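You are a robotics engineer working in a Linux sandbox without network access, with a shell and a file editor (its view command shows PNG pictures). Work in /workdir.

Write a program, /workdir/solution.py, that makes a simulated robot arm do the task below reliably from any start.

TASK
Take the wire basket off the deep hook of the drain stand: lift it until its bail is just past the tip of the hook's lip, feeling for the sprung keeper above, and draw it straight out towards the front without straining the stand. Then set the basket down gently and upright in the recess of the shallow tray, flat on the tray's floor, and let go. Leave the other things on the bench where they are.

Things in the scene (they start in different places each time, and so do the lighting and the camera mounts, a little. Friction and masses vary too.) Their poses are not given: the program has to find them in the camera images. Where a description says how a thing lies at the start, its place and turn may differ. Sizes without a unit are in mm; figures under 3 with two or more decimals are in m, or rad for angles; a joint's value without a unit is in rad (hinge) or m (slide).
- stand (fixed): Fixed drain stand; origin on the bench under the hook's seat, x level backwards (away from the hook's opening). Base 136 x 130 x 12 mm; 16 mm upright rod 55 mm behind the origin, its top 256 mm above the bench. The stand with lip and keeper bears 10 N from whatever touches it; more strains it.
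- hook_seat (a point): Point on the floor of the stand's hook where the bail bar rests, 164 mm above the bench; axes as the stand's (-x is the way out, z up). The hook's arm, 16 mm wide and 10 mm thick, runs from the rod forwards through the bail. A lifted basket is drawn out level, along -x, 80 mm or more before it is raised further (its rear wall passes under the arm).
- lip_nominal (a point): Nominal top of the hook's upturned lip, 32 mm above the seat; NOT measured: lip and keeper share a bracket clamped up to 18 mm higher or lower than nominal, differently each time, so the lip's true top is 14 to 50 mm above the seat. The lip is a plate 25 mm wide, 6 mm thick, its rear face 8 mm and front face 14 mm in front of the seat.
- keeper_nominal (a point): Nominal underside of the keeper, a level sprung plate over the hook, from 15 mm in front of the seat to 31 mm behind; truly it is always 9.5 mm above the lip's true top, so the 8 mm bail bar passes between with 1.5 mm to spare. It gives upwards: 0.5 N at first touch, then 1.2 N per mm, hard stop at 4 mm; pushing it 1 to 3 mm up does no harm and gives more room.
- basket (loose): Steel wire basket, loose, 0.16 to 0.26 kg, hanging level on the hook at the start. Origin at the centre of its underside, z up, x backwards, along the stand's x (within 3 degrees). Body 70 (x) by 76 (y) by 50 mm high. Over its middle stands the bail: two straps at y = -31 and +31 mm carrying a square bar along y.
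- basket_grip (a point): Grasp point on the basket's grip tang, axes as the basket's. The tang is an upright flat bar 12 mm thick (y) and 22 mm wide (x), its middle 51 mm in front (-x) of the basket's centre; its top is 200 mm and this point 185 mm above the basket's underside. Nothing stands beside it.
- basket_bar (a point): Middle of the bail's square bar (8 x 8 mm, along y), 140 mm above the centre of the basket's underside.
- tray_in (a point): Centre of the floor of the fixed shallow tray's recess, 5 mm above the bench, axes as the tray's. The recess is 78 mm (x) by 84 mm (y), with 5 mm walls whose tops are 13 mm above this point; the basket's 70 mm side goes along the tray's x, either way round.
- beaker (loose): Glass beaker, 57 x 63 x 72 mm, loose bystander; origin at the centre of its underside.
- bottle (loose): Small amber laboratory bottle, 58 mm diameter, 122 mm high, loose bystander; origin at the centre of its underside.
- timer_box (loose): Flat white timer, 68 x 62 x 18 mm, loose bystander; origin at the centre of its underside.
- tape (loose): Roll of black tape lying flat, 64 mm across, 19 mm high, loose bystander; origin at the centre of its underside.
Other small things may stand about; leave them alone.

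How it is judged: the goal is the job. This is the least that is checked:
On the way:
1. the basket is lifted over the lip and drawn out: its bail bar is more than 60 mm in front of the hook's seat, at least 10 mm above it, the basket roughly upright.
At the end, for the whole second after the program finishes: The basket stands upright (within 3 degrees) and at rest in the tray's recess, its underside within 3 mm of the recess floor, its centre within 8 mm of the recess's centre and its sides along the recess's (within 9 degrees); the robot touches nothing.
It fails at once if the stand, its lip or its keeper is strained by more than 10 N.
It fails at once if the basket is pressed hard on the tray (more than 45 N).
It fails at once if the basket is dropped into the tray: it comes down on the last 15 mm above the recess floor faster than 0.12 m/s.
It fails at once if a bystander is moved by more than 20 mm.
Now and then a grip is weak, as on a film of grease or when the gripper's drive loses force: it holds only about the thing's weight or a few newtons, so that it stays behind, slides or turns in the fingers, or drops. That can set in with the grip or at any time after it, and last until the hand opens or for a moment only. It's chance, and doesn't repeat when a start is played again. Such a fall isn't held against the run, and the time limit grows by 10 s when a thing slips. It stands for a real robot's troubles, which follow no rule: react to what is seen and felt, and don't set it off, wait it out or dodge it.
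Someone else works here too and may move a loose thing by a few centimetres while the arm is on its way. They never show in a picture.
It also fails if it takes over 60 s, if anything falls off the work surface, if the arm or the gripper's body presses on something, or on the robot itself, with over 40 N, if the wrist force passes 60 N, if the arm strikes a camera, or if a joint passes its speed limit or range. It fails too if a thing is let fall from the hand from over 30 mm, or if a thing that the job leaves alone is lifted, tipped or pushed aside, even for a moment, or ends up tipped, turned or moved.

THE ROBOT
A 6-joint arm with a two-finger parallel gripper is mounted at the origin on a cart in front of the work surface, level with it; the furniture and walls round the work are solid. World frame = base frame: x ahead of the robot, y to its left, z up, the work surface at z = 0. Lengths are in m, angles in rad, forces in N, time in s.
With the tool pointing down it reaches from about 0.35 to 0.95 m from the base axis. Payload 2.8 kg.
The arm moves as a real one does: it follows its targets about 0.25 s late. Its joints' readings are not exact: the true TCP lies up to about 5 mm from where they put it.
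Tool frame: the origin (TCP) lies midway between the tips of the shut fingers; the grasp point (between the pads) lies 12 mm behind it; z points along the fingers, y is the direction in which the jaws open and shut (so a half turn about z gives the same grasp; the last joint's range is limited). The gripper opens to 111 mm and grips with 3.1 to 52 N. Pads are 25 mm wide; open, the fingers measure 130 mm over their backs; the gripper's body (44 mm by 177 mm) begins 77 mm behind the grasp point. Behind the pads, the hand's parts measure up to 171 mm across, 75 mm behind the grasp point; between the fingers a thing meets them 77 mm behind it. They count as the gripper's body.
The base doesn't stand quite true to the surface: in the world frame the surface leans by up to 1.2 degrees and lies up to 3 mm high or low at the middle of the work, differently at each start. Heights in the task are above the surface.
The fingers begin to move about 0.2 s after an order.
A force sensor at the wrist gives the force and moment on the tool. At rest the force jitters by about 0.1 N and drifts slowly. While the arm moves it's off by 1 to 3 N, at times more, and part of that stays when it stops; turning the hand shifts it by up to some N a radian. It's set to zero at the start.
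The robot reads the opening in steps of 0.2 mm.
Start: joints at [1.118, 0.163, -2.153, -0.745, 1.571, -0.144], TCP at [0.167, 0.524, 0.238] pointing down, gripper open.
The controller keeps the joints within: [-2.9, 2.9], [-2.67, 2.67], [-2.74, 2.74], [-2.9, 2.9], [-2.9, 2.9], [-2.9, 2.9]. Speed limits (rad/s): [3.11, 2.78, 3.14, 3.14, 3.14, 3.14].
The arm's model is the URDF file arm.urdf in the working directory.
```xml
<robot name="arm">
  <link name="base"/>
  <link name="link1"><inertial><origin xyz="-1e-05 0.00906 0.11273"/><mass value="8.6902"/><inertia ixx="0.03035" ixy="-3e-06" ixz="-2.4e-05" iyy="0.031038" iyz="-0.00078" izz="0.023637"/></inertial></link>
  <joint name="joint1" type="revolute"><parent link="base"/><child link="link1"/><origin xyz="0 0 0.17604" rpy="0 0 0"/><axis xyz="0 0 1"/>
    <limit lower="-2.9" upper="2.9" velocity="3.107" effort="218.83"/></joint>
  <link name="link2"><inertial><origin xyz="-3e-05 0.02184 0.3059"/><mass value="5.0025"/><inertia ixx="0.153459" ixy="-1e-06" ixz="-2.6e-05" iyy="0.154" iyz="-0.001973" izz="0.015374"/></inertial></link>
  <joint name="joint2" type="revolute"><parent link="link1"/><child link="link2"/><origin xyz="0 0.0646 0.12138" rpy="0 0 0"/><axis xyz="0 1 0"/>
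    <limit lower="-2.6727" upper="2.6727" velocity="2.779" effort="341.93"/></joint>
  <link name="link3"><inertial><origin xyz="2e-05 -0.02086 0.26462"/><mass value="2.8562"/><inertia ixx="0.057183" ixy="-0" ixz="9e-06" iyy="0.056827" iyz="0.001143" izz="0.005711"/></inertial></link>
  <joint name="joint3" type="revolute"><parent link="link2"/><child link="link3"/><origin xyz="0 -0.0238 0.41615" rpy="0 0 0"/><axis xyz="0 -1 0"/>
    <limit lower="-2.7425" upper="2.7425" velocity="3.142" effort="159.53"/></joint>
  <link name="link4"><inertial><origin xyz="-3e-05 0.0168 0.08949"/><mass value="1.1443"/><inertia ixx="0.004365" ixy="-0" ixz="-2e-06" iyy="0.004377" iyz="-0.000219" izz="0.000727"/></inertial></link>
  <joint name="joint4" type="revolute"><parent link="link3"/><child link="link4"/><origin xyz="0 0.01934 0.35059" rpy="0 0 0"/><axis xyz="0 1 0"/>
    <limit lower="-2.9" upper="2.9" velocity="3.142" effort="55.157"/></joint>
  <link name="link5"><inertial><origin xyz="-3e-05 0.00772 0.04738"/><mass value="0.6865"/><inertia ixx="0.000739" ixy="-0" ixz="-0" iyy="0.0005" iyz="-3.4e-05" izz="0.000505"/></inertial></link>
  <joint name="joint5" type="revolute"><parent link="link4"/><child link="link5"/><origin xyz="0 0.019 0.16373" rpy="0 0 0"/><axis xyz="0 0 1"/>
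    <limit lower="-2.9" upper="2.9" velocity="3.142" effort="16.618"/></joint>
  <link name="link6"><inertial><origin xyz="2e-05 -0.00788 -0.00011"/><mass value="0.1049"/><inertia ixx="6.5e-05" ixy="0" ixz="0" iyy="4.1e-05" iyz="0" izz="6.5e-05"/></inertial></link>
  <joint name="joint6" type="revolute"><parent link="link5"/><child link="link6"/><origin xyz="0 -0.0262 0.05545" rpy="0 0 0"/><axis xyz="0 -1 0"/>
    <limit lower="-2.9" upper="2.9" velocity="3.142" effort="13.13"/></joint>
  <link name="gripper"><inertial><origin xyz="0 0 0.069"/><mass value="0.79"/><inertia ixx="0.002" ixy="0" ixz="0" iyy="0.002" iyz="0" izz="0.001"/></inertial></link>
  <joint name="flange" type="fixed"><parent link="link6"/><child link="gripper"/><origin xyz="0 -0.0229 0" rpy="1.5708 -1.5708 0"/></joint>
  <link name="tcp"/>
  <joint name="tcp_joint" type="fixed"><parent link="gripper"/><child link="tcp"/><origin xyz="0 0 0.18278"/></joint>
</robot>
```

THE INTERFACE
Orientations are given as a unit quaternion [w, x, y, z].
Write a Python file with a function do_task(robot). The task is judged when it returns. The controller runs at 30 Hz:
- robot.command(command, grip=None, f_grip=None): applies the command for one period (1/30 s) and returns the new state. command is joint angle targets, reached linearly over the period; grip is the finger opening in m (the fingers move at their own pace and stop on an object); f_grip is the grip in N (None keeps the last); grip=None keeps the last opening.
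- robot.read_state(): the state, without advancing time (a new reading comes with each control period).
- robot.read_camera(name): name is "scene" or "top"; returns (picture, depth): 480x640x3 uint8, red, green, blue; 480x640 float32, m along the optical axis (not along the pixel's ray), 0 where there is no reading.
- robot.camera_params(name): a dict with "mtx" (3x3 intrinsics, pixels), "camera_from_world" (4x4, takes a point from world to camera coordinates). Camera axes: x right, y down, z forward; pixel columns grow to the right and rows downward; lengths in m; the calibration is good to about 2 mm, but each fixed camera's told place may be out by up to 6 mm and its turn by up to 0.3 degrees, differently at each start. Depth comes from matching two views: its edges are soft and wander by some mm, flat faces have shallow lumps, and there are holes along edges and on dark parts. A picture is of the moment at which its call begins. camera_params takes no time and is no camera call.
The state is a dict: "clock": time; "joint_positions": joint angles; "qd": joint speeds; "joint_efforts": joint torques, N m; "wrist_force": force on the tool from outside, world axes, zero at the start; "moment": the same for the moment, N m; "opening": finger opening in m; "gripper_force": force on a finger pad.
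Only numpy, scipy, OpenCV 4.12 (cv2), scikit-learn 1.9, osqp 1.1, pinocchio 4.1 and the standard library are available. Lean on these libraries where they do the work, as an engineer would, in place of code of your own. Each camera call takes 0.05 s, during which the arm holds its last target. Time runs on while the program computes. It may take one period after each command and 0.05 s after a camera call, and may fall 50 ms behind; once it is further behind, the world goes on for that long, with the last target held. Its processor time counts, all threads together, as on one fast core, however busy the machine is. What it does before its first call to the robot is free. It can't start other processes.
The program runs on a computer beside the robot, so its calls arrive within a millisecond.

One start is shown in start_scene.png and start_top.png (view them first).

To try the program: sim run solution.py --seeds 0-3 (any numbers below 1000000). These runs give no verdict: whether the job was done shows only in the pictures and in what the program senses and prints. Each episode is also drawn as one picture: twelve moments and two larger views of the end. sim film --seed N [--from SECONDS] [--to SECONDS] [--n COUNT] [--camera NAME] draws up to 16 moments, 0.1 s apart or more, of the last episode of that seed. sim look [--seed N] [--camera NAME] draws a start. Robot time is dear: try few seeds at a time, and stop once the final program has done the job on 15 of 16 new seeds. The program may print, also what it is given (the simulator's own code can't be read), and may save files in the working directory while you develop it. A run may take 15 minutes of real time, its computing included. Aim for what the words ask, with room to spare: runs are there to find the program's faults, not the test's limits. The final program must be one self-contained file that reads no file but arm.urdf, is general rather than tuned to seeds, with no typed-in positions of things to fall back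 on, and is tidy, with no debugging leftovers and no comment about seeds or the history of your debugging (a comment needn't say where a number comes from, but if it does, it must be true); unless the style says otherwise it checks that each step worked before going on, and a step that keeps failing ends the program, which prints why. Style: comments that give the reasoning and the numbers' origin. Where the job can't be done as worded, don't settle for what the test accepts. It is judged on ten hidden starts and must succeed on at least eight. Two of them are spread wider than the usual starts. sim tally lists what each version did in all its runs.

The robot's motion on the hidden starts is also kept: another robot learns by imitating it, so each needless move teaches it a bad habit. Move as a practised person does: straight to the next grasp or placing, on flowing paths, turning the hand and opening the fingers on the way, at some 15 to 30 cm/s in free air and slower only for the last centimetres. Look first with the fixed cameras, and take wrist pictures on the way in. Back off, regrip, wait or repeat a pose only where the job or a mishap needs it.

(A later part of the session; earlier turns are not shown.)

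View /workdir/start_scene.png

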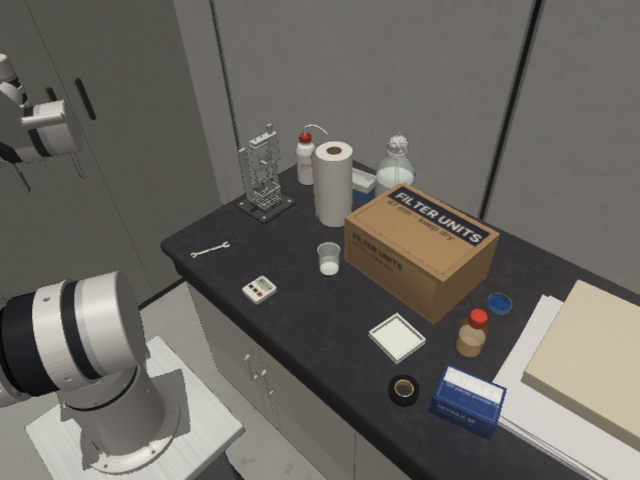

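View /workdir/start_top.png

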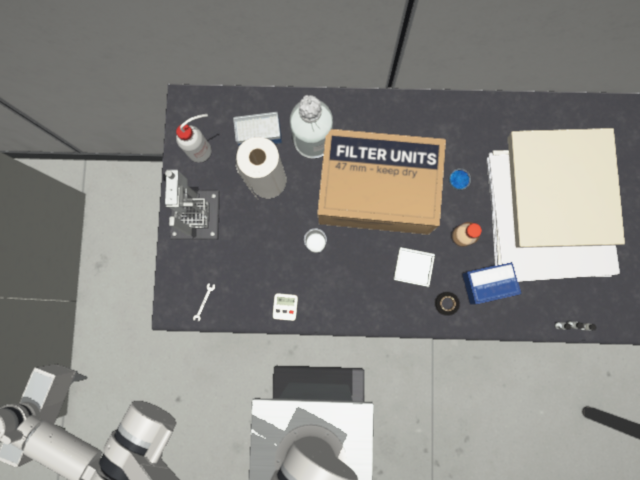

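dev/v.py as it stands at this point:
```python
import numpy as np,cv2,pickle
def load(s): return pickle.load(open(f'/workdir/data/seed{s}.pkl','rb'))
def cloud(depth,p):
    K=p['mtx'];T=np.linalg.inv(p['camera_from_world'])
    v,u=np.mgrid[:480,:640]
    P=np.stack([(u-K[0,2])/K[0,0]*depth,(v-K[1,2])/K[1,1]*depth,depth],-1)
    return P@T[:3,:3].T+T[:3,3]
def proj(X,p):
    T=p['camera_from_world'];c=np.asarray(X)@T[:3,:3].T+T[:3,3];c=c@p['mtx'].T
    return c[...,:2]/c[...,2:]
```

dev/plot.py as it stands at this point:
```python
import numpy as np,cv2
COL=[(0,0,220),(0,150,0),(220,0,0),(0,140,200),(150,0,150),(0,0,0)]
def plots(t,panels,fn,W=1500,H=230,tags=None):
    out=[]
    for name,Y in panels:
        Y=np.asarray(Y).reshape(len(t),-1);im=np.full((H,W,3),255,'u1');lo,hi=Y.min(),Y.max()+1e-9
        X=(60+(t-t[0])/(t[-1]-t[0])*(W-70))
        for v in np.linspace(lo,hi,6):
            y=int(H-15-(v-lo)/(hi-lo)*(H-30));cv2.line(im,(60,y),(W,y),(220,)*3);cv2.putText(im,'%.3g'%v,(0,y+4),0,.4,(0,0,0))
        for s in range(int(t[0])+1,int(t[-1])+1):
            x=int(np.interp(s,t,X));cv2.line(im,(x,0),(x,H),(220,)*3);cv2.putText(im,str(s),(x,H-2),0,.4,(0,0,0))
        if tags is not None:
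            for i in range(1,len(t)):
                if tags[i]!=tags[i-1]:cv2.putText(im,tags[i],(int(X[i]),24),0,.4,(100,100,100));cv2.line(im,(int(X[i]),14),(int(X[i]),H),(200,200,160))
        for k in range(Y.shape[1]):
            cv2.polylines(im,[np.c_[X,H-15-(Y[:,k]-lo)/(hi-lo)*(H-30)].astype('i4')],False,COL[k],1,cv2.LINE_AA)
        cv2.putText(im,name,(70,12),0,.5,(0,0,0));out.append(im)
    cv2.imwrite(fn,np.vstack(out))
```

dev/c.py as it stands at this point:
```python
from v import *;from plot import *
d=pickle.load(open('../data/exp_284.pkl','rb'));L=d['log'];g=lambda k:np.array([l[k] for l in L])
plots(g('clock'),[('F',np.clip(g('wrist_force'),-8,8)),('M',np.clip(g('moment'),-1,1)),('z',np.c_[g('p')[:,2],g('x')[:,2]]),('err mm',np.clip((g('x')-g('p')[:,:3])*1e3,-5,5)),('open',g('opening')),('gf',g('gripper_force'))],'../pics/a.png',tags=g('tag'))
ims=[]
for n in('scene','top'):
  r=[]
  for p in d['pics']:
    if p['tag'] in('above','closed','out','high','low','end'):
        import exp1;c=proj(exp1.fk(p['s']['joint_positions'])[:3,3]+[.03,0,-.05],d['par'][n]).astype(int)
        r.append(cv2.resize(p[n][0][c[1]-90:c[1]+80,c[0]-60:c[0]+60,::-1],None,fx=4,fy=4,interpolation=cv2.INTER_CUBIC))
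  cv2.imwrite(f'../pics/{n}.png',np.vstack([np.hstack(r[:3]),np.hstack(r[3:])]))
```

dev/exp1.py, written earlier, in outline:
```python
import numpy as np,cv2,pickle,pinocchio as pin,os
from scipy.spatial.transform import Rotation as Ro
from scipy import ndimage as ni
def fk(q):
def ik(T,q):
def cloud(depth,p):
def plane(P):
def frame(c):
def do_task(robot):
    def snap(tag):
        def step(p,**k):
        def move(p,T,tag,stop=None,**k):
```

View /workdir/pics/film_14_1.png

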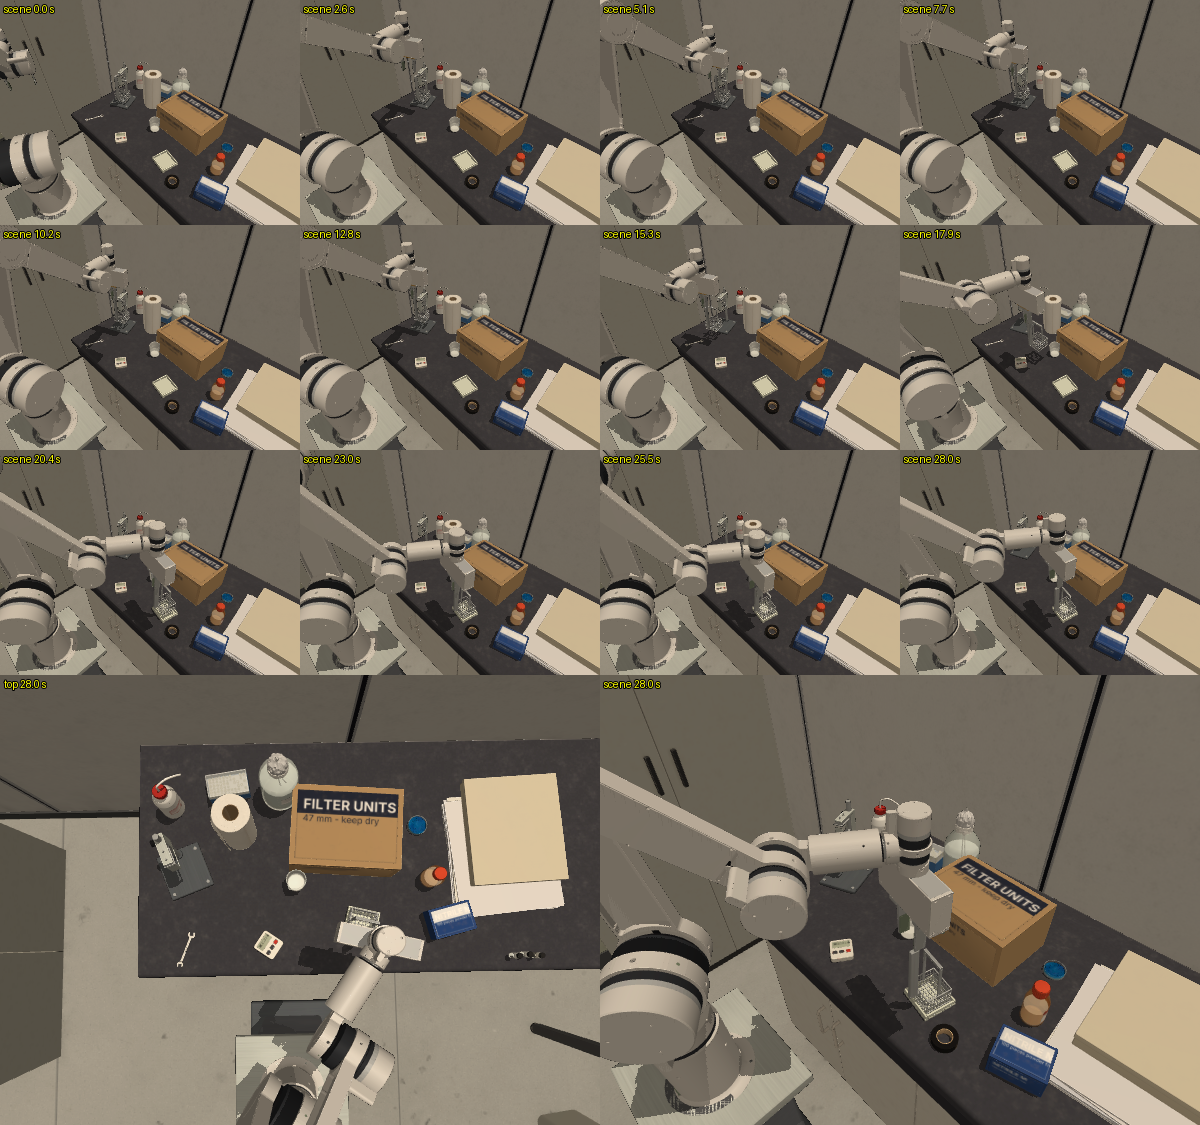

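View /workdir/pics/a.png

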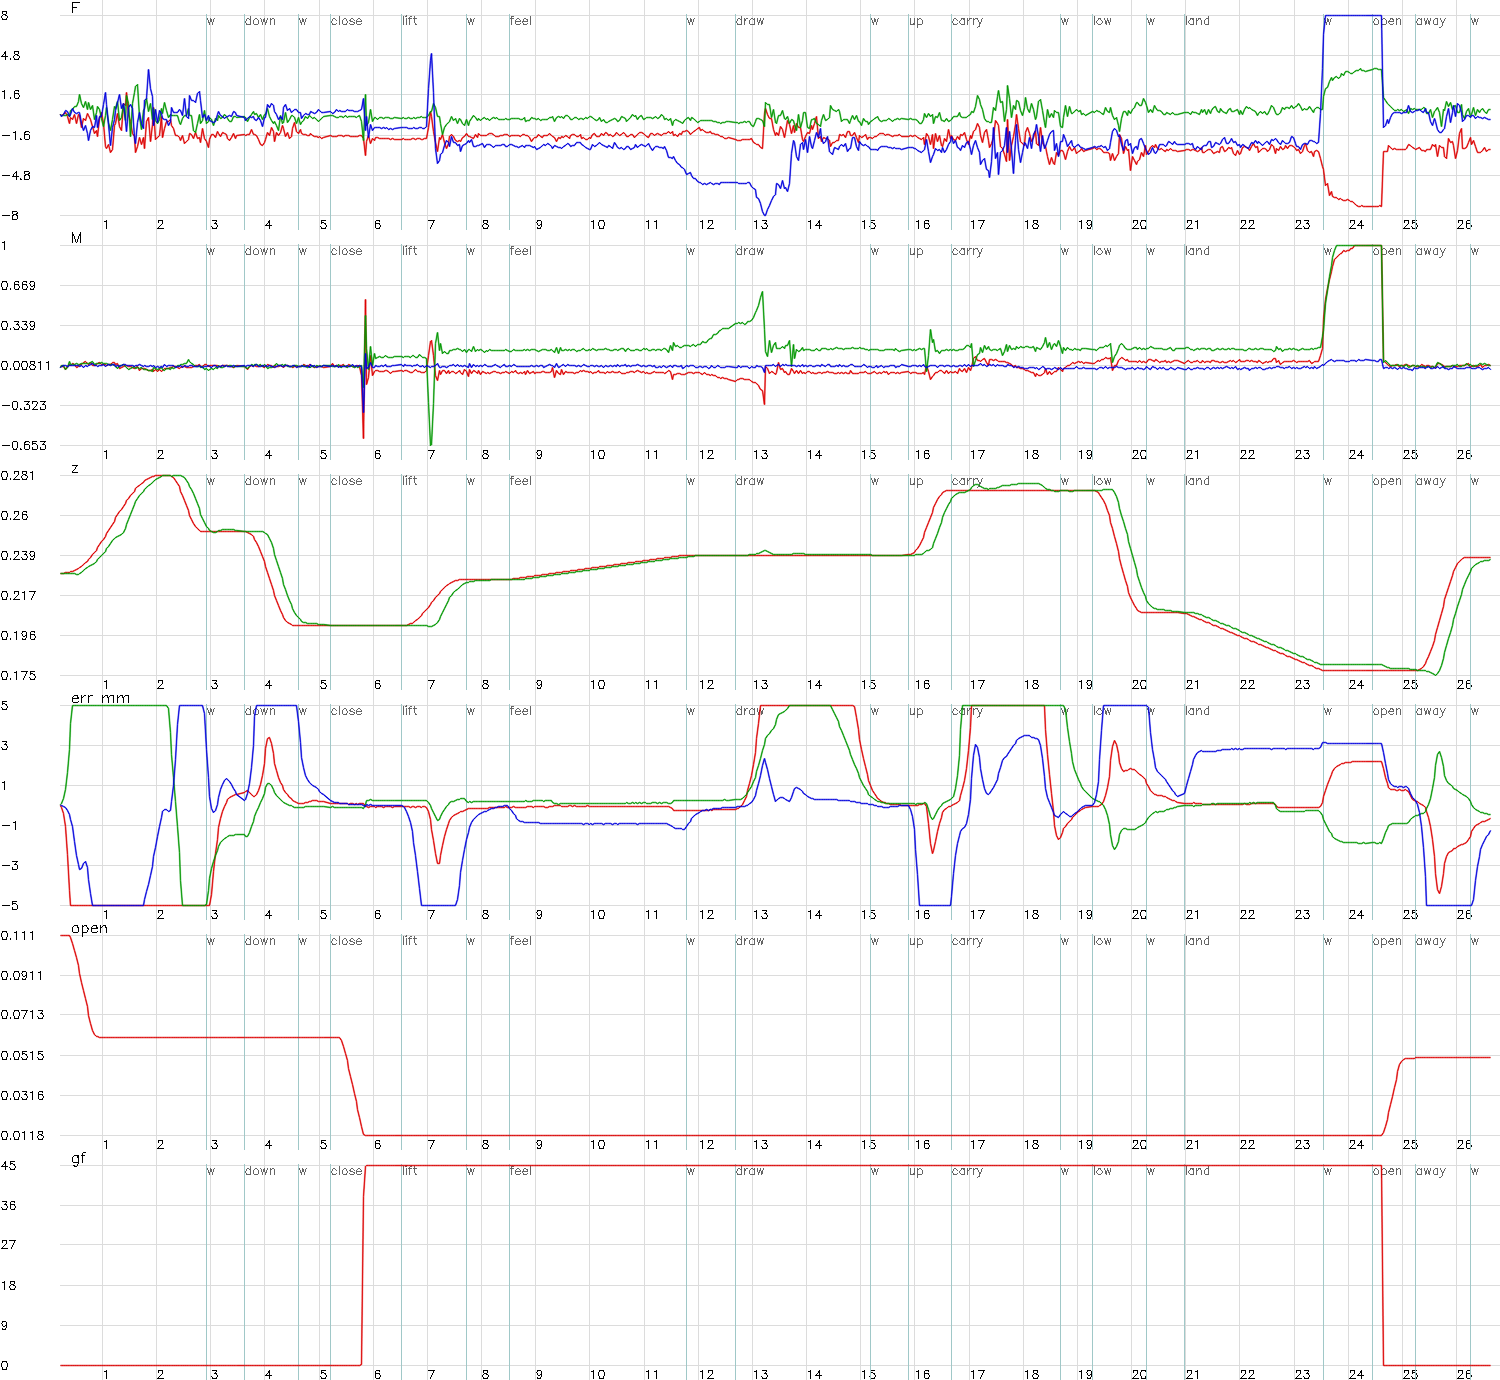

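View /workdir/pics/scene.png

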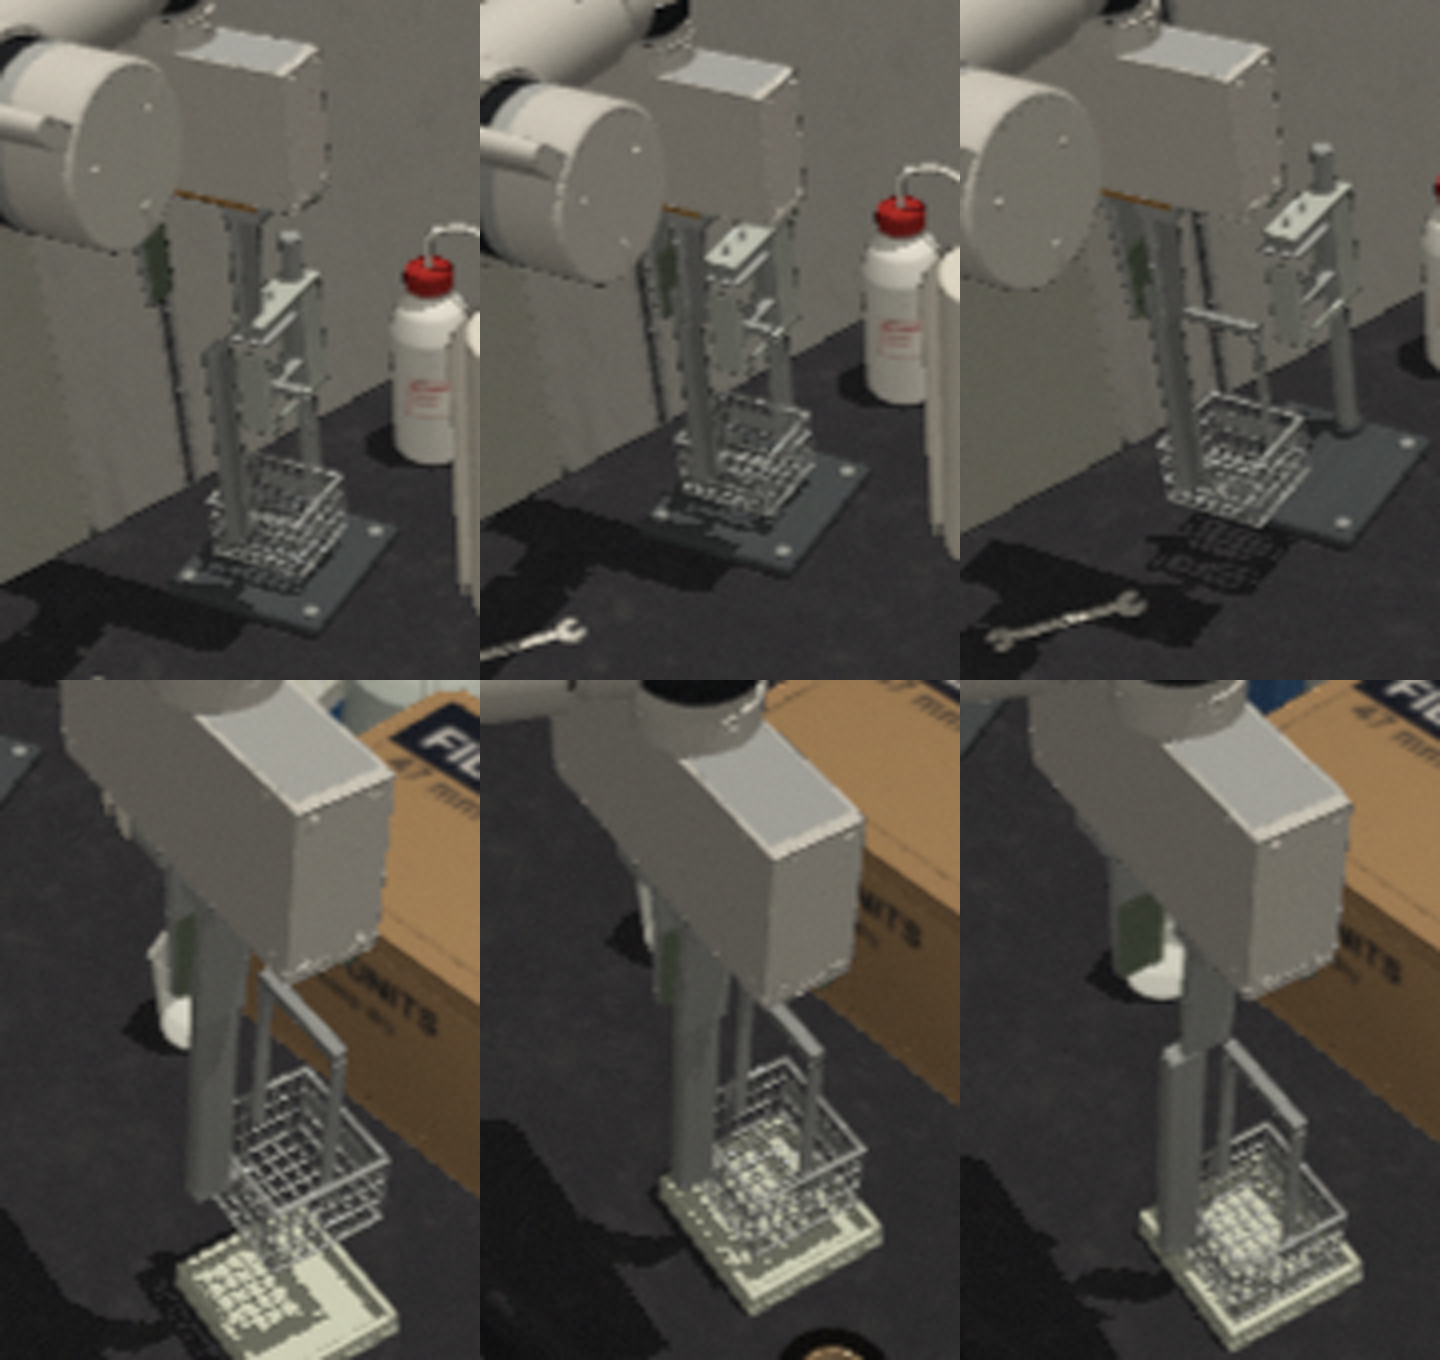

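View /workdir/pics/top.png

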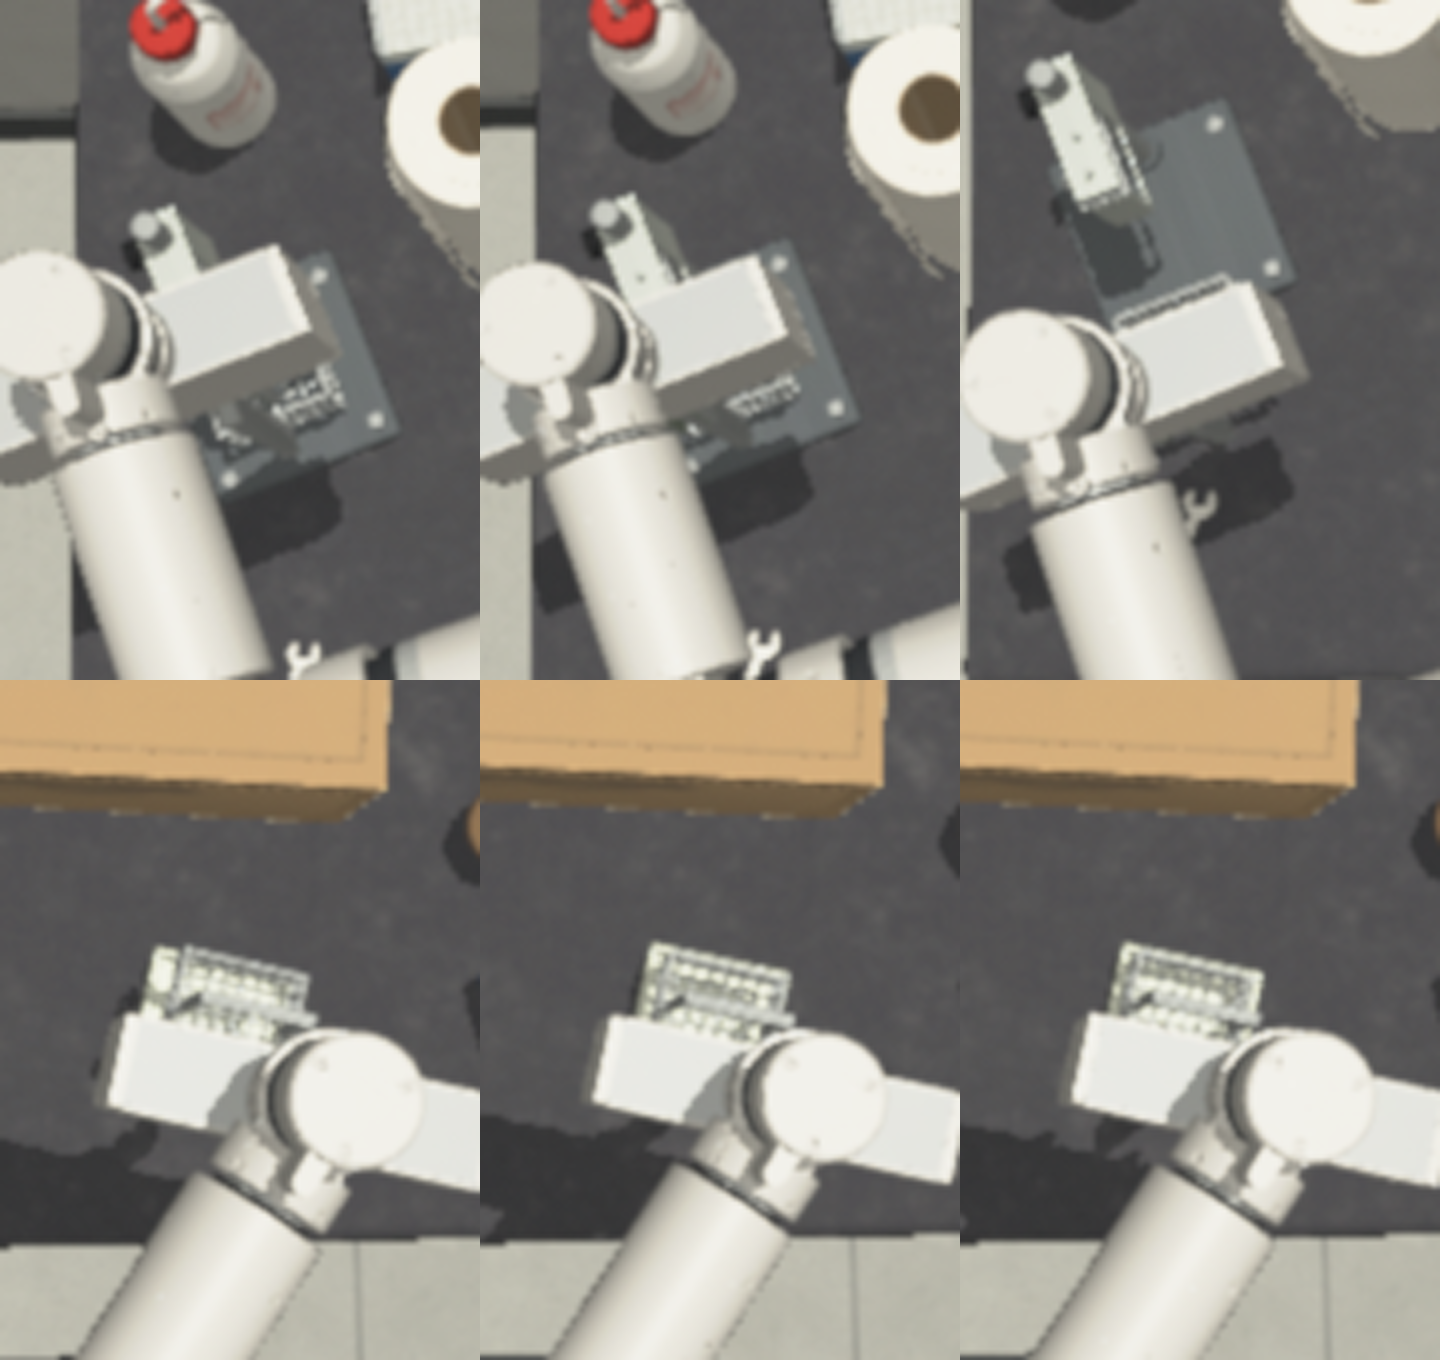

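```bash
cd /workdir/dev; cat > c.py <<'E'
from v import *;from plot import *
from scipy.optimize import least_squares
from scipy.signal import lfilter
d=pickle.load(open('../data/exp_284.pkl','rb'));L=d['log'];g=lambda k:np.array([l[k] for l in L])
t=g('clock');c=g('cmd');q=g('joint_positions');tt=np.arange(0,t[-1],.002)
def model(p,j):
    u=np.interp(tt-p[0],t,c[:,j]);a=.002/(abs(p[1])+.002)
    y=lfilter([a],[1,a-1],u-u[0]);y=lfilter([a],[1,a-1],y)+u[0];return np.interp(t,tt,y)
P=[]
for j in range(6):
    r=least_squares(lambda p:(model(p,j)-q[:,j])*1e3,[.15,.05],loss='soft_l1',f_scale=.3);print(j,r.x,r.fun.std());P.append((f'j{j+1} err mrad, cmd vel',np.c_[np.clip(-r.fun,-8,8),np.clip(np.gradient(c[:,j],t)*30,-8,8)]))
plots(t,P,'../pics/a.png',tags=g('tag'))
np.set_printoptions(precision=2,suppress=True,linewidth=200)
for a,b in((6.5,7.6),(12.7,13.8)):
  k=np.where((t>a)&(t<b))[0]
  for i in k:print('%.2f'%t[i],(c[i,1:4]-c[k[0],1:4])*1e3,(q[i,1:4]-c[k[0],1:4])*1e3,L[i]['joint_efforts'][1:4],L[i]['wrist_force'],(L[i]['x']-L[k[0]]['p'][:3])*1e3)
E
python c.py
```

View /workdir/pics/a.png

```text
0 [0.06144311 0.08784411] 1.0019172741905191
1 [0.09072277 0.07096023] 2.624741239681239
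2 [0.07891262 0.08789804] 1.9896849697961487
3 [0.04394414 0.09647197] 2.122746044212935
4 [0.17313773 0.0465008 ] 1.592065561165984
5 [0.03826174 0.09925001] 0.9099527924670512
6.52 [0. 0. 0.] [ 0.01 -0.03  0.02] [-7.85  5.69 -8.48] [-1.97 -0.27 -1.03] [-0.1   0.22 -0.02]
6.55 [-0.06  0.04  0.09] [ 0.02 -0.03  0.02] [-7.84  5.69 -8.49] [-1.89 -0.22 -1.03] [-0.1   0.22 -0.03]
6.58 [-0.21  0.13  0.33] [ 0.01 -0.02  0.01] [-7.87  5.74 -8.51] [-1.96 -0.29 -1.02] [-0.09  0.23 -0.02]
6.62 [-0.48  0.3   0.78] [ 0.02 -0.03  0.03] [-7.98  5.75 -8.48] [-1.94 -0.26 -1.02] [-0.09  0.21 -0.03]
6.65 [-0.9   0.56  1.46] [ 0.02 -0.03  0.03] [-8.3   5.79 -8.41] [-1.96 -0.22 -1.05] [-0.1   0.22 -0.03]
6.68 [-1.49  0.92  2.42] [ 0.01 -0.04  0.01] [-8.88  5.97 -8.35] [-1.95 -0.27 -1.09] [-0.1   0.22 -0.03]
6.72 [-2.26  1.4   3.67] [ 0.02 -0.03  0.02] [-9.83  6.14 -8.16] [-1.91 -0.26 -1.06] [-0.09  0.22 -0.03]
6.75 [-3.22  2.    5.22] [-0.01 -0.03  0.01] [-11.42   6.59  -7.89] [-1.9  -0.19 -1.03] [-0.09  0.23 -0.01]
6.78 [-4.36  2.72  7.08] [ 0.   -0.03  0.02] [-13.76   7.17  -7.41] [-1.92 -0.27 -1.05] [-0.1   0.23 -0.02]
6.82 [-5.68  3.55  9.23] [ 0.01 -0.02  0.03] [-16.97   7.99  -6.74] [-1.92 -0.23 -1.05] [-0.1   0.23 -0.02]
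6.85 [-7.17  4.5  11.67] [ 0.01 -0.02  0.03] [-21.16   9.11  -5.84] [-1.92 -0.23 -1.  ] [-0.1   0.23 -0.02]
6.88 [-8.81  5.56 14.37] [ 0.02 -0.04  0.03] [-26.42  10.53  -4.74] [-1.93 -0.16 -1.02] [-0.11  0.24 -0.04]
6.92 [-10.58   6.72  17.31] [ 0.01 -0.02  0.02] [-32.83  12.28  -3.3 ] [-1.96 -0.21 -1.07] [-0.09  0.23 -0.02]
6.95 [-12.48   7.97  20.45] [ 0.04 -0.02  0.01] [-40.57  14.42  -1.49] [-1.92 -0.19 -1.08] [-0.09  0.22 -0.03]
6.98 [-14.47   9.29  23.75] [ 0.02 -0.04  0.02] [-49.65  16.98   0.52] [-1.86 -0.23 -0.93] [-0.11  0.23 -0.04]
7.02 [-16.52  10.67  27.19] [-0.04  0.06  1.29] [-59.39  19.95   0.87] [-1.   -0.07  2.1 ] [-0.33  0.14 -0.23]
7.05 [-18.62  12.1   30.72] [-0.4   0.14  3.4 ] [-63.83  23.35   1.56] [0.3  0.28 4.4 ] [-0.73 -0.   -0.42]
7.08 [-20.73  13.56  34.29] [-1.45  0.13  6.03] [-64.07  27.03   1.93] [-0.11  0.3   4.91] [-1.23 -0.17 -0.33]
7.12 [-22.84  15.02  37.86] [-3.1   0.54  9.97] [-63.14  27.96   0.99] [-1.35  0.91  1.78] [-1.78 -0.36  0.05]
7.15 [-24.9   16.49  41.39] [-5.23  1.32 15.13] [-62.39  30.03  -0.65] [-2.2   0.61 -2.69] [-2.41 -0.57  0.65]
7.18 [-26.91  17.92  44.83] [-7.63  2.27 20.3 ] [-61.92  31.88  -1.57] [-2.94 -0.16 -3.87] [-2.94 -0.75  1.51]
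7.22 [-28.84  19.31  48.15] [-10.23   3.75  24.12] [-60.82  31.67  -1.14] [-1.83 -0.14 -3.63] [-2.93 -0.74  3.03]
7.25 [-30.66  20.64  51.3 ] [-12.97   5.74  27.26] [-59.16  30.84  -0.82] [-1.97 -0.67 -3.14] [-2.54 -0.59  5.03]
7.28 [-32.35  21.89  54.24] [-15.76   7.99  30.34] [-57.37  30.02  -0.67] [-1.6  -1.54 -3.01] [-2.03 -0.39  7.22]
7.32 [-33.9   23.05  56.95] [-18.5   10.22  33.56] [-55.73  29.49  -0.56] [-2.24 -1.01 -2.47] [-1.56 -0.21  9.34]
7.35 [-35.3  24.1  59.4] [-21.15  12.31  36.92] [-54.47  29.36  -0.59] [-2.72 -0.74 -2.03] [-1.21 -0.07 11.29]
7.38 [-36.53  25.03  61.57] [-23.64  14.22  40.27] [-53.67  29.39  -0.63] [-2.29 -0.62 -2.21] [-0.95  0.03 13.07]
7.42 [-37.59  25.84  63.43] [-25.95  15.94  43.54] [-53.22  29.53  -0.67] [-1.72 -0.48 -2.48] [-0.77  0.11 14.66]
7.45 [-38.48  26.52  64.99] [-28.06  17.5   46.68] [-53.06  29.65  -0.69] [-1.57 -0.15 -1.73] [-0.65  0.17 16.07]
7.48 [-39.19  27.06  66.25] [-29.92  18.95  49.63] [-53.05  29.72  -0.75] [-1.73 -0.41 -2.22] [-0.54  0.19 17.32]
7.52 [-39.73  27.48  67.21] [-31.6   20.26  52.4 ] [-53.13  29.75  -0.75] [-2.04 -0.31 -2.2 ] [-0.49  0.24 18.43]
7.55 [-40.12  27.78  67.9 ] [-33.08  21.48  54.95] [-53.2   29.78  -0.77] [-2.13 -0.69 -2.46] [-0.43  0.26 19.4 ]
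7.58 [-40.37  27.98  68.35] [-34.39  22.56  57.24] [-53.29  29.75  -0.83] [-2.02 -0.26 -2.4 ] [-0.38  0.28 20.27]
12.72 [0. 0. 0.] [ 0.06 -0.02  0.17] [-57.34  32.5   -1.83] [-2.03 -0.61 -5.39] [-0.18  0.25 -0.09]
12.75 [-0.08 -0.12 -0.04] [ 0.05 -0.03  0.17] [-57.33  32.47  -1.84] [-2.07 -0.65 -5.44] [-0.19  0.26 -0.09]
12.78 [-0.23 -0.35 -0.11] [ 0.04 -0.01  0.17] [-57.41  32.47  -1.85] [-2.07 -0.56 -5.44] [-0.17  0.25 -0.07]
12.82 [-0.48 -0.71 -0.23] [ 0.04 -0.03  0.17] [-57.49  32.4   -1.88] [-1.95 -0.57 -5.47] [-0.18  0.26 -0.08]
12.85 [-0.84 -1.24 -0.41] [ 0.02 -0.01  0.17] [-57.63  32.22  -1.9 ] [-1.94 -0.52 -5.44] [-0.18  0.26 -0.06]
12.88 [-1.32 -1.96 -0.64] [-0.01 -0.02  0.18] [-57.88  31.91  -1.97] [-1.94 -0.63 -5.5 ] [-0.18  0.26 -0.05]
12.92 [-1.95 -2.89 -0.94] [-0.06 -0.01  0.18] [-58.2   31.4   -2.01] [-1.92 -0.55 -5.4 ] [-0.17  0.26 -0.01]
12.95 [-2.73 -4.05 -1.32] [-0.16 -0.02  0.18] [-58.57  30.54  -2.13] [-1.97 -0.48 -5.41] [-0.17  0.26  0.05]
12.98 [-3.68 -5.45 -1.77] [-0.31 -0.03  0.2 ] [-59.    29.34  -2.26] [-1.9  -0.83 -5.7 ] [-0.18  0.27  0.14]
13.02 [-4.8  -7.1  -2.31] [-0.54 -0.03  0.2 ] [-59.44  27.71  -2.42] [-2.2  -0.9  -5.87] [-0.17  0.28  0.28]
13.05 [-6.1  -9.03 -2.93] [-0.85 -0.03  0.23] [-59.97  25.52  -2.72] [-2.3  -0.56 -6.  ] [-0.16  0.27  0.47]
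13.08 [ -7.59 -11.23  -3.64] [-1.27 -0.07  0.22] [-60.53  22.76  -3.01] [-2.36 -0.28 -6.57] [-0.15  0.27  0.72]
13.12 [ -9.28 -13.71  -4.43] [-1.81 -0.07  0.26] [-61.16  19.23  -3.39] [-2.36 -0.24 -6.69] [-0.14  0.28  1.06]
13.15 [-11.16 -16.48  -5.32] [-2.5  -0.07  0.26] [-61.8   14.9   -3.87] [-2.6  -0.36 -7.1 ] [-0.11  0.3   1.5 ]
13.18 [-13.24 -19.54  -6.3 ] [-3.29 -0.09  0.29] [-62.48   9.73  -4.45] [-2.64 -0.45 -7.76] [-0.1   0.31  1.98]
13.22 [-15.51 -22.88  -7.36] [-4.24 -0.61  0.32] [-63.46   8.28  -5.13] [  0.1   -0.93 -10.68] [-0.26  0.2   2.32]
13.25 [-17.99 -26.5   -8.5 ] [-5.34 -2.4   0.26] [-64.56   9.1   -5.93] [ 0.54  1.03 -9.84] [-0.96  0.01  2.14]
13.28 [-20.67 -30.4   -9.73] [-6.7  -4.85  0.18] [-64.3    8.73  -6.86] [ 0.07  0.82 -7.53] [-1.9  -0.33  1.78]
13.32 [-23.53 -34.58 -11.04] [-8.31 -7.77  0.19] [-63.69   8.8   -7.91] [-0.28  0.83 -7.27] [-3.05 -0.73  1.34]
13.35 [-26.59 -39.02 -12.42] [-10.16 -10.97   0.18] [-62.91   8.76  -9.13] [-0.26 -0.17 -6.87] [-4.29 -1.16  0.92]
13.38 [-29.84 -43.72 -13.88] [-12.25 -14.43   0.17] [-62.09   8.51 -10.45] [-1.16  0.41 -6.49] [-5.64 -1.62  0.51]
13.42 [-33.26 -48.67 -15.4 ] [-14.52 -18.12  -0.3 ] [-61.55   8.6  -10.79] [-1.61 -0.61 -6.35] [-6.98 -2.08  0.19]
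13.45 [-36.85 -53.84 -16.98] [-16.97 -22.    -2.26] [-61.2    8.5  -10.24] [-1.43 -0.67 -5.45] [-8.07 -2.47  0.23]
13.48 [-40.62 -59.24 -18.61] [-19.55 -26.06  -4.55] [-60.89   8.19  -9.92] [-1.62 -0.07 -5.57] [-9.1  -2.92  0.33]
13.52 [-44.53 -64.84 -20.3 ] [-22.32 -30.31  -6.62] [-60.75   8.1   -9.99] [-0.95 -0.02 -5.89] [-10.2   -3.55   0.39]
13.55 [-48.6  -70.64 -22.03] [-25.23 -34.77  -8.42] [-60.82   8.06 -10.08] [-1.17  0.38 -5.27] [-11.42  -4.26   0.39]
13.58 [-52.8  -76.6  -23.79] [-28.26 -39.48 -10.18] [-60.86   8.05 -10.09] [-1.83 -0.29 -5.9 ] [-12.76  -5.     0.31]
13.62 [-57.13 -82.73 -25.58] [-31.44 -44.38 -11.98] [-60.96   8.02 -10.09] [-1.38 -0.33 -5.81] [-14.2   -5.7    0.26]
13.65 [-61.58 -88.99 -27.4 ] [-34.82 -49.46 -13.83] [-60.97   7.96 -10.08] [-0.47 -0.13 -6.1 ] [-15.7   -6.4    0.23]
13.68 [-66.13 -95.38 -29.23] [-38.33 -54.74 -15.68] [-60.88   7.93 -10.07] [-0.77 -0.7  -5.51] [-17.3   -7.08   0.19]
13.72 [ -70.78 -101.87  -31.07] [-42.09 -60.03 -17.95] [-59.81   6.94  -9.45] [-1.51 -0.33 -3.04] [-18.81  -7.73   0.37]
13.75 [ -75.51 -108.44  -32.91] [-46.03 -65.38 -20.39] [-58.52   6.09  -9.06] [-0.8  -0.46 -2.02] [-20.32  -8.33   0.68]
13.78 [ -80.31 -115.08  -34.75] [-50.15 -71.   -22.28] [-57.63   6.07  -9.21] [-1.41 -0.75 -2.2 ] [-22.06  -9.02   0.83]
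```

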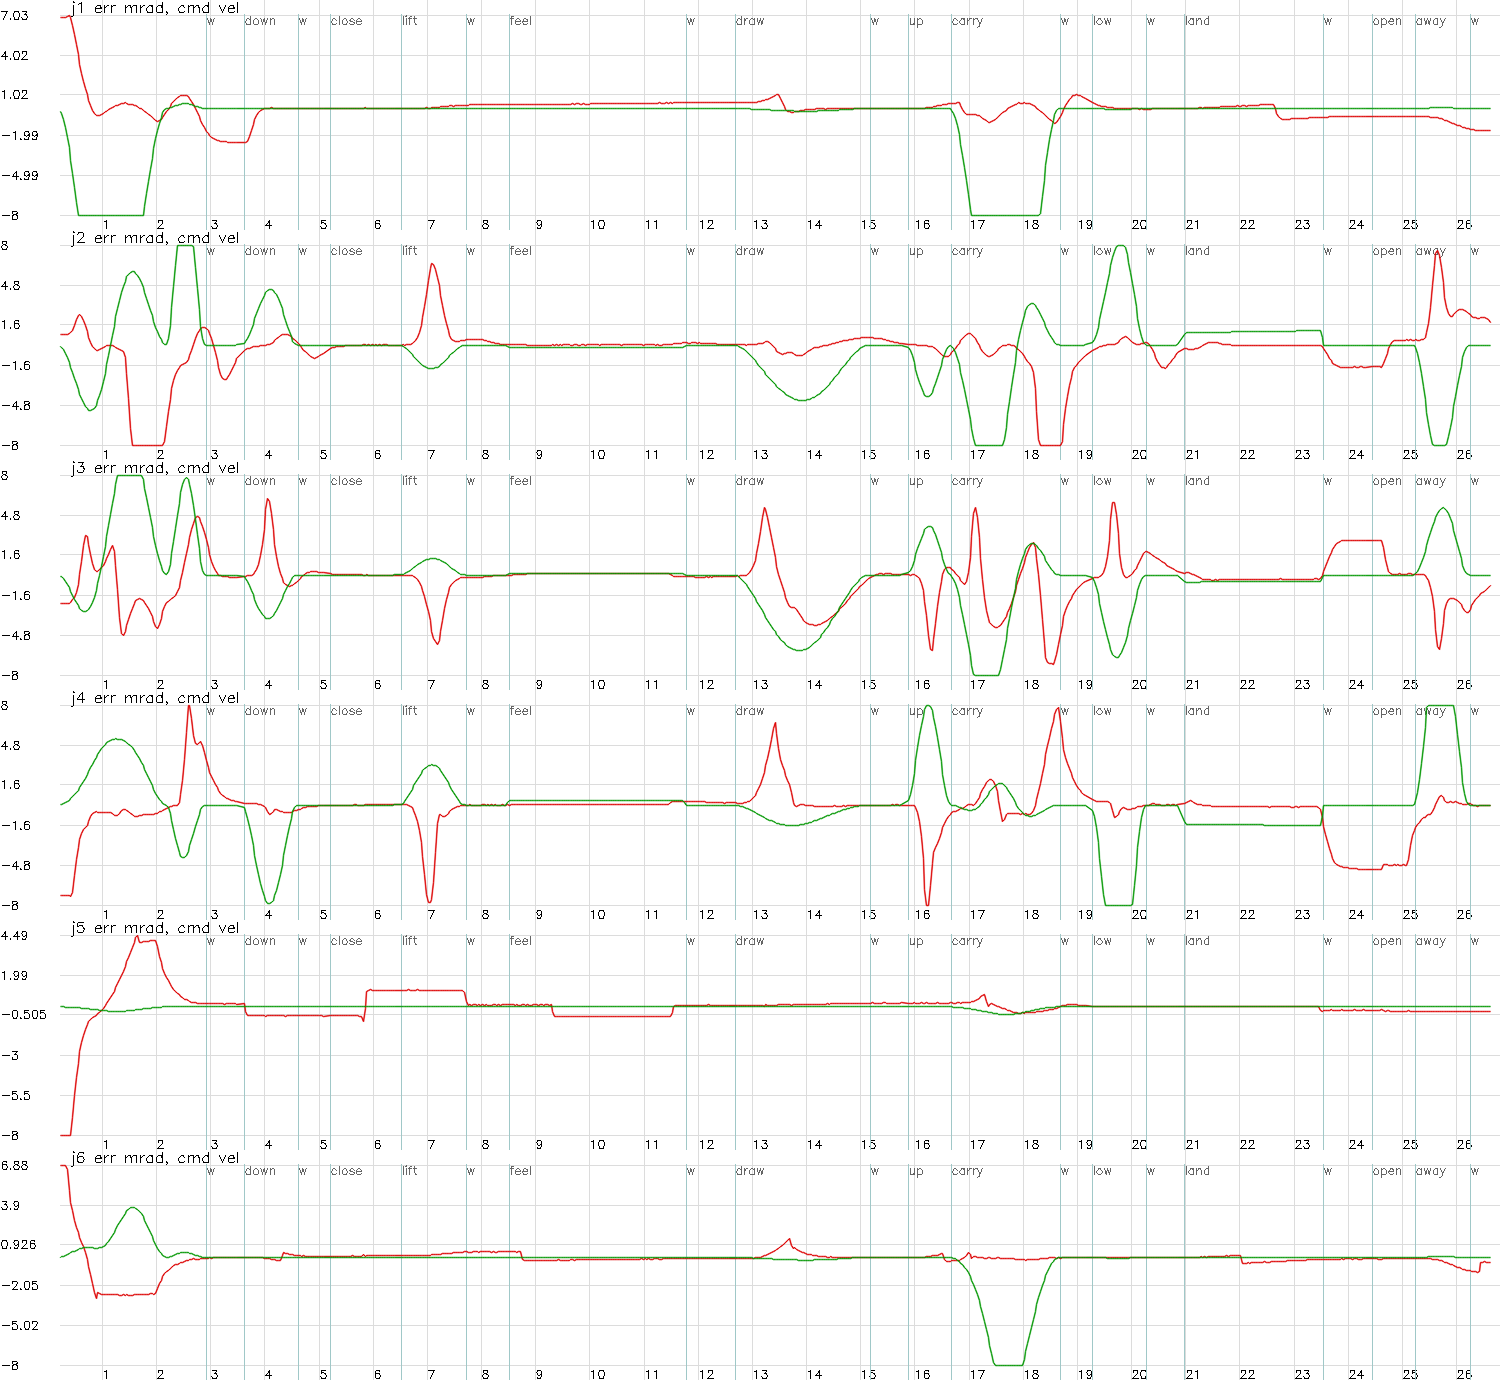

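```bash
cd /workdir/dev; cat > c.py <<'E'
from v import *;from plot import *
import exp1,pinocchio as pin
from scipy.optimize import least_squares
from scipy.signal import lfilter
np.set_printoptions(precision=3,suppress=True,linewidth=200)
for f in (141,284):
  d=pickle.load(open(f'../data/exp_{f}.pkl','rb'));L=[l for l in d['log'] if l['clock']<17];g=lambda k:np.array([l[k] for l in L])
  t=g('clock');c=g('cmd');q=g('joint_positions');qd=g('qd');tau=g('joint_efforts');dt=.002;tt=np.arange(0,t[-1],dt)
  G=np.array([pin.computeGeneralizedGravity(exp1.M,exp1.D,x).copy() for x in q])
  # hold during camera calls
  tc=np.ravel(np.c_[t-1/30+1e-6,t]);cc=np.stack([np.r_[c[:1],c[:-1]],c],1).reshape(-1,6)
  k=(t>3.6)&(t<16.9)
  def model(p,j):
    u=np.interp(tt-p[0],tc,cc[:,j]);a=dt/(abs(p[1])+dt);b=dt/(abs(p[2])+dt)
    y=lfilter([a],[1,a-1],u-u[0]);y=lfilter([b],[1,b-1],y)+u[0]
    e=np.interp(t,tt,y)-q[:,j];I=np.r_[0,np.cumsum((e[1:]+e[:-1])/2*np.diff(t))]
    A=np.c_[e,I,np.interp(t,tt,np.gradient(y,dt)),qd[:,j],np.ones(len(t)),t,G[:,j]][k];w=np.linalg.lstsq(A,tau[k,j],rcond=None)[0]
    return A@w-tau[k,j],w
  P=[]
  for j in range(6):
    r=least_squares(lambda p:model(p,j)[0],[.05,.05,.1]);print(j,r.x,r.fun.std().round(3),model(r.x,j)[1]);P.append((f'j{j+1}',np.c_[(tau-G)[k,j],(tau-G)[k,j]+r.fun]))
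  plots(t[k],P,'../pics/a.png',tags=g('tag')[k])
E
python c.py
```

View /workdir/pics/a.png

```text
0 [0.235 0.011 0.011] 3.427 [1901.041 7027.596  132.014    5.89  -149.081    5.011    0.   ]
1 [-0.035 -0.418  0.419] 4.576 [ 1676.327 -1053.586  1474.099   -24.936   507.505    -7.633    21.21 ]
2 [-0.136 -0.018 -0.018] 3.537 [ 799.044  259.77  -100.627  -78.479  -93.381   -0.392    6.885]
3 [0.121 0.079 0.079] 1.675 [ 992.151   66.744    1.023   49.837 1465.538    0.126  339.   ]
4 [-1.231  0.756  0.725] 0.196 [-25206.606    -61.726  21890.39       2.258    347.126      0.258 -28333.906]
5 [-0.002  0.115  0.115] 0.217 [   233.78     367.118     -9.872     14.82      -2.332      0.186 120248.729]
0 [0.075 0.157 0.002] 0.21 [ 2893.633 12496.085   121.25   -170.172    46.638     0.004     0.   ]
1 [0.041 0.096 0.096] 0.333 [ 4858.608 19426.874   332.456  -326.919  -143.773     0.025     0.882]
2 [0.042 0.068 0.124] 0.129 [2274.036 9022.682   99.764 -103.526  -56.334   -0.047    1.073]
3 [0.037 0.099 0.099] 0.048 [ 768.239 3172.021   18.513  -18.938  -21.244    0.008   -2.327]
4 [-0.184 -0.239  0.239] 0.15 [6916.843 1109.479   -2.045    0.844  -50.963    0.149 7591.517]
5 [0.03  0.101 0.101] 0.016 [  395.686  1591.669     0.42     -1.662    -3.366     0.001 65174.679]
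```

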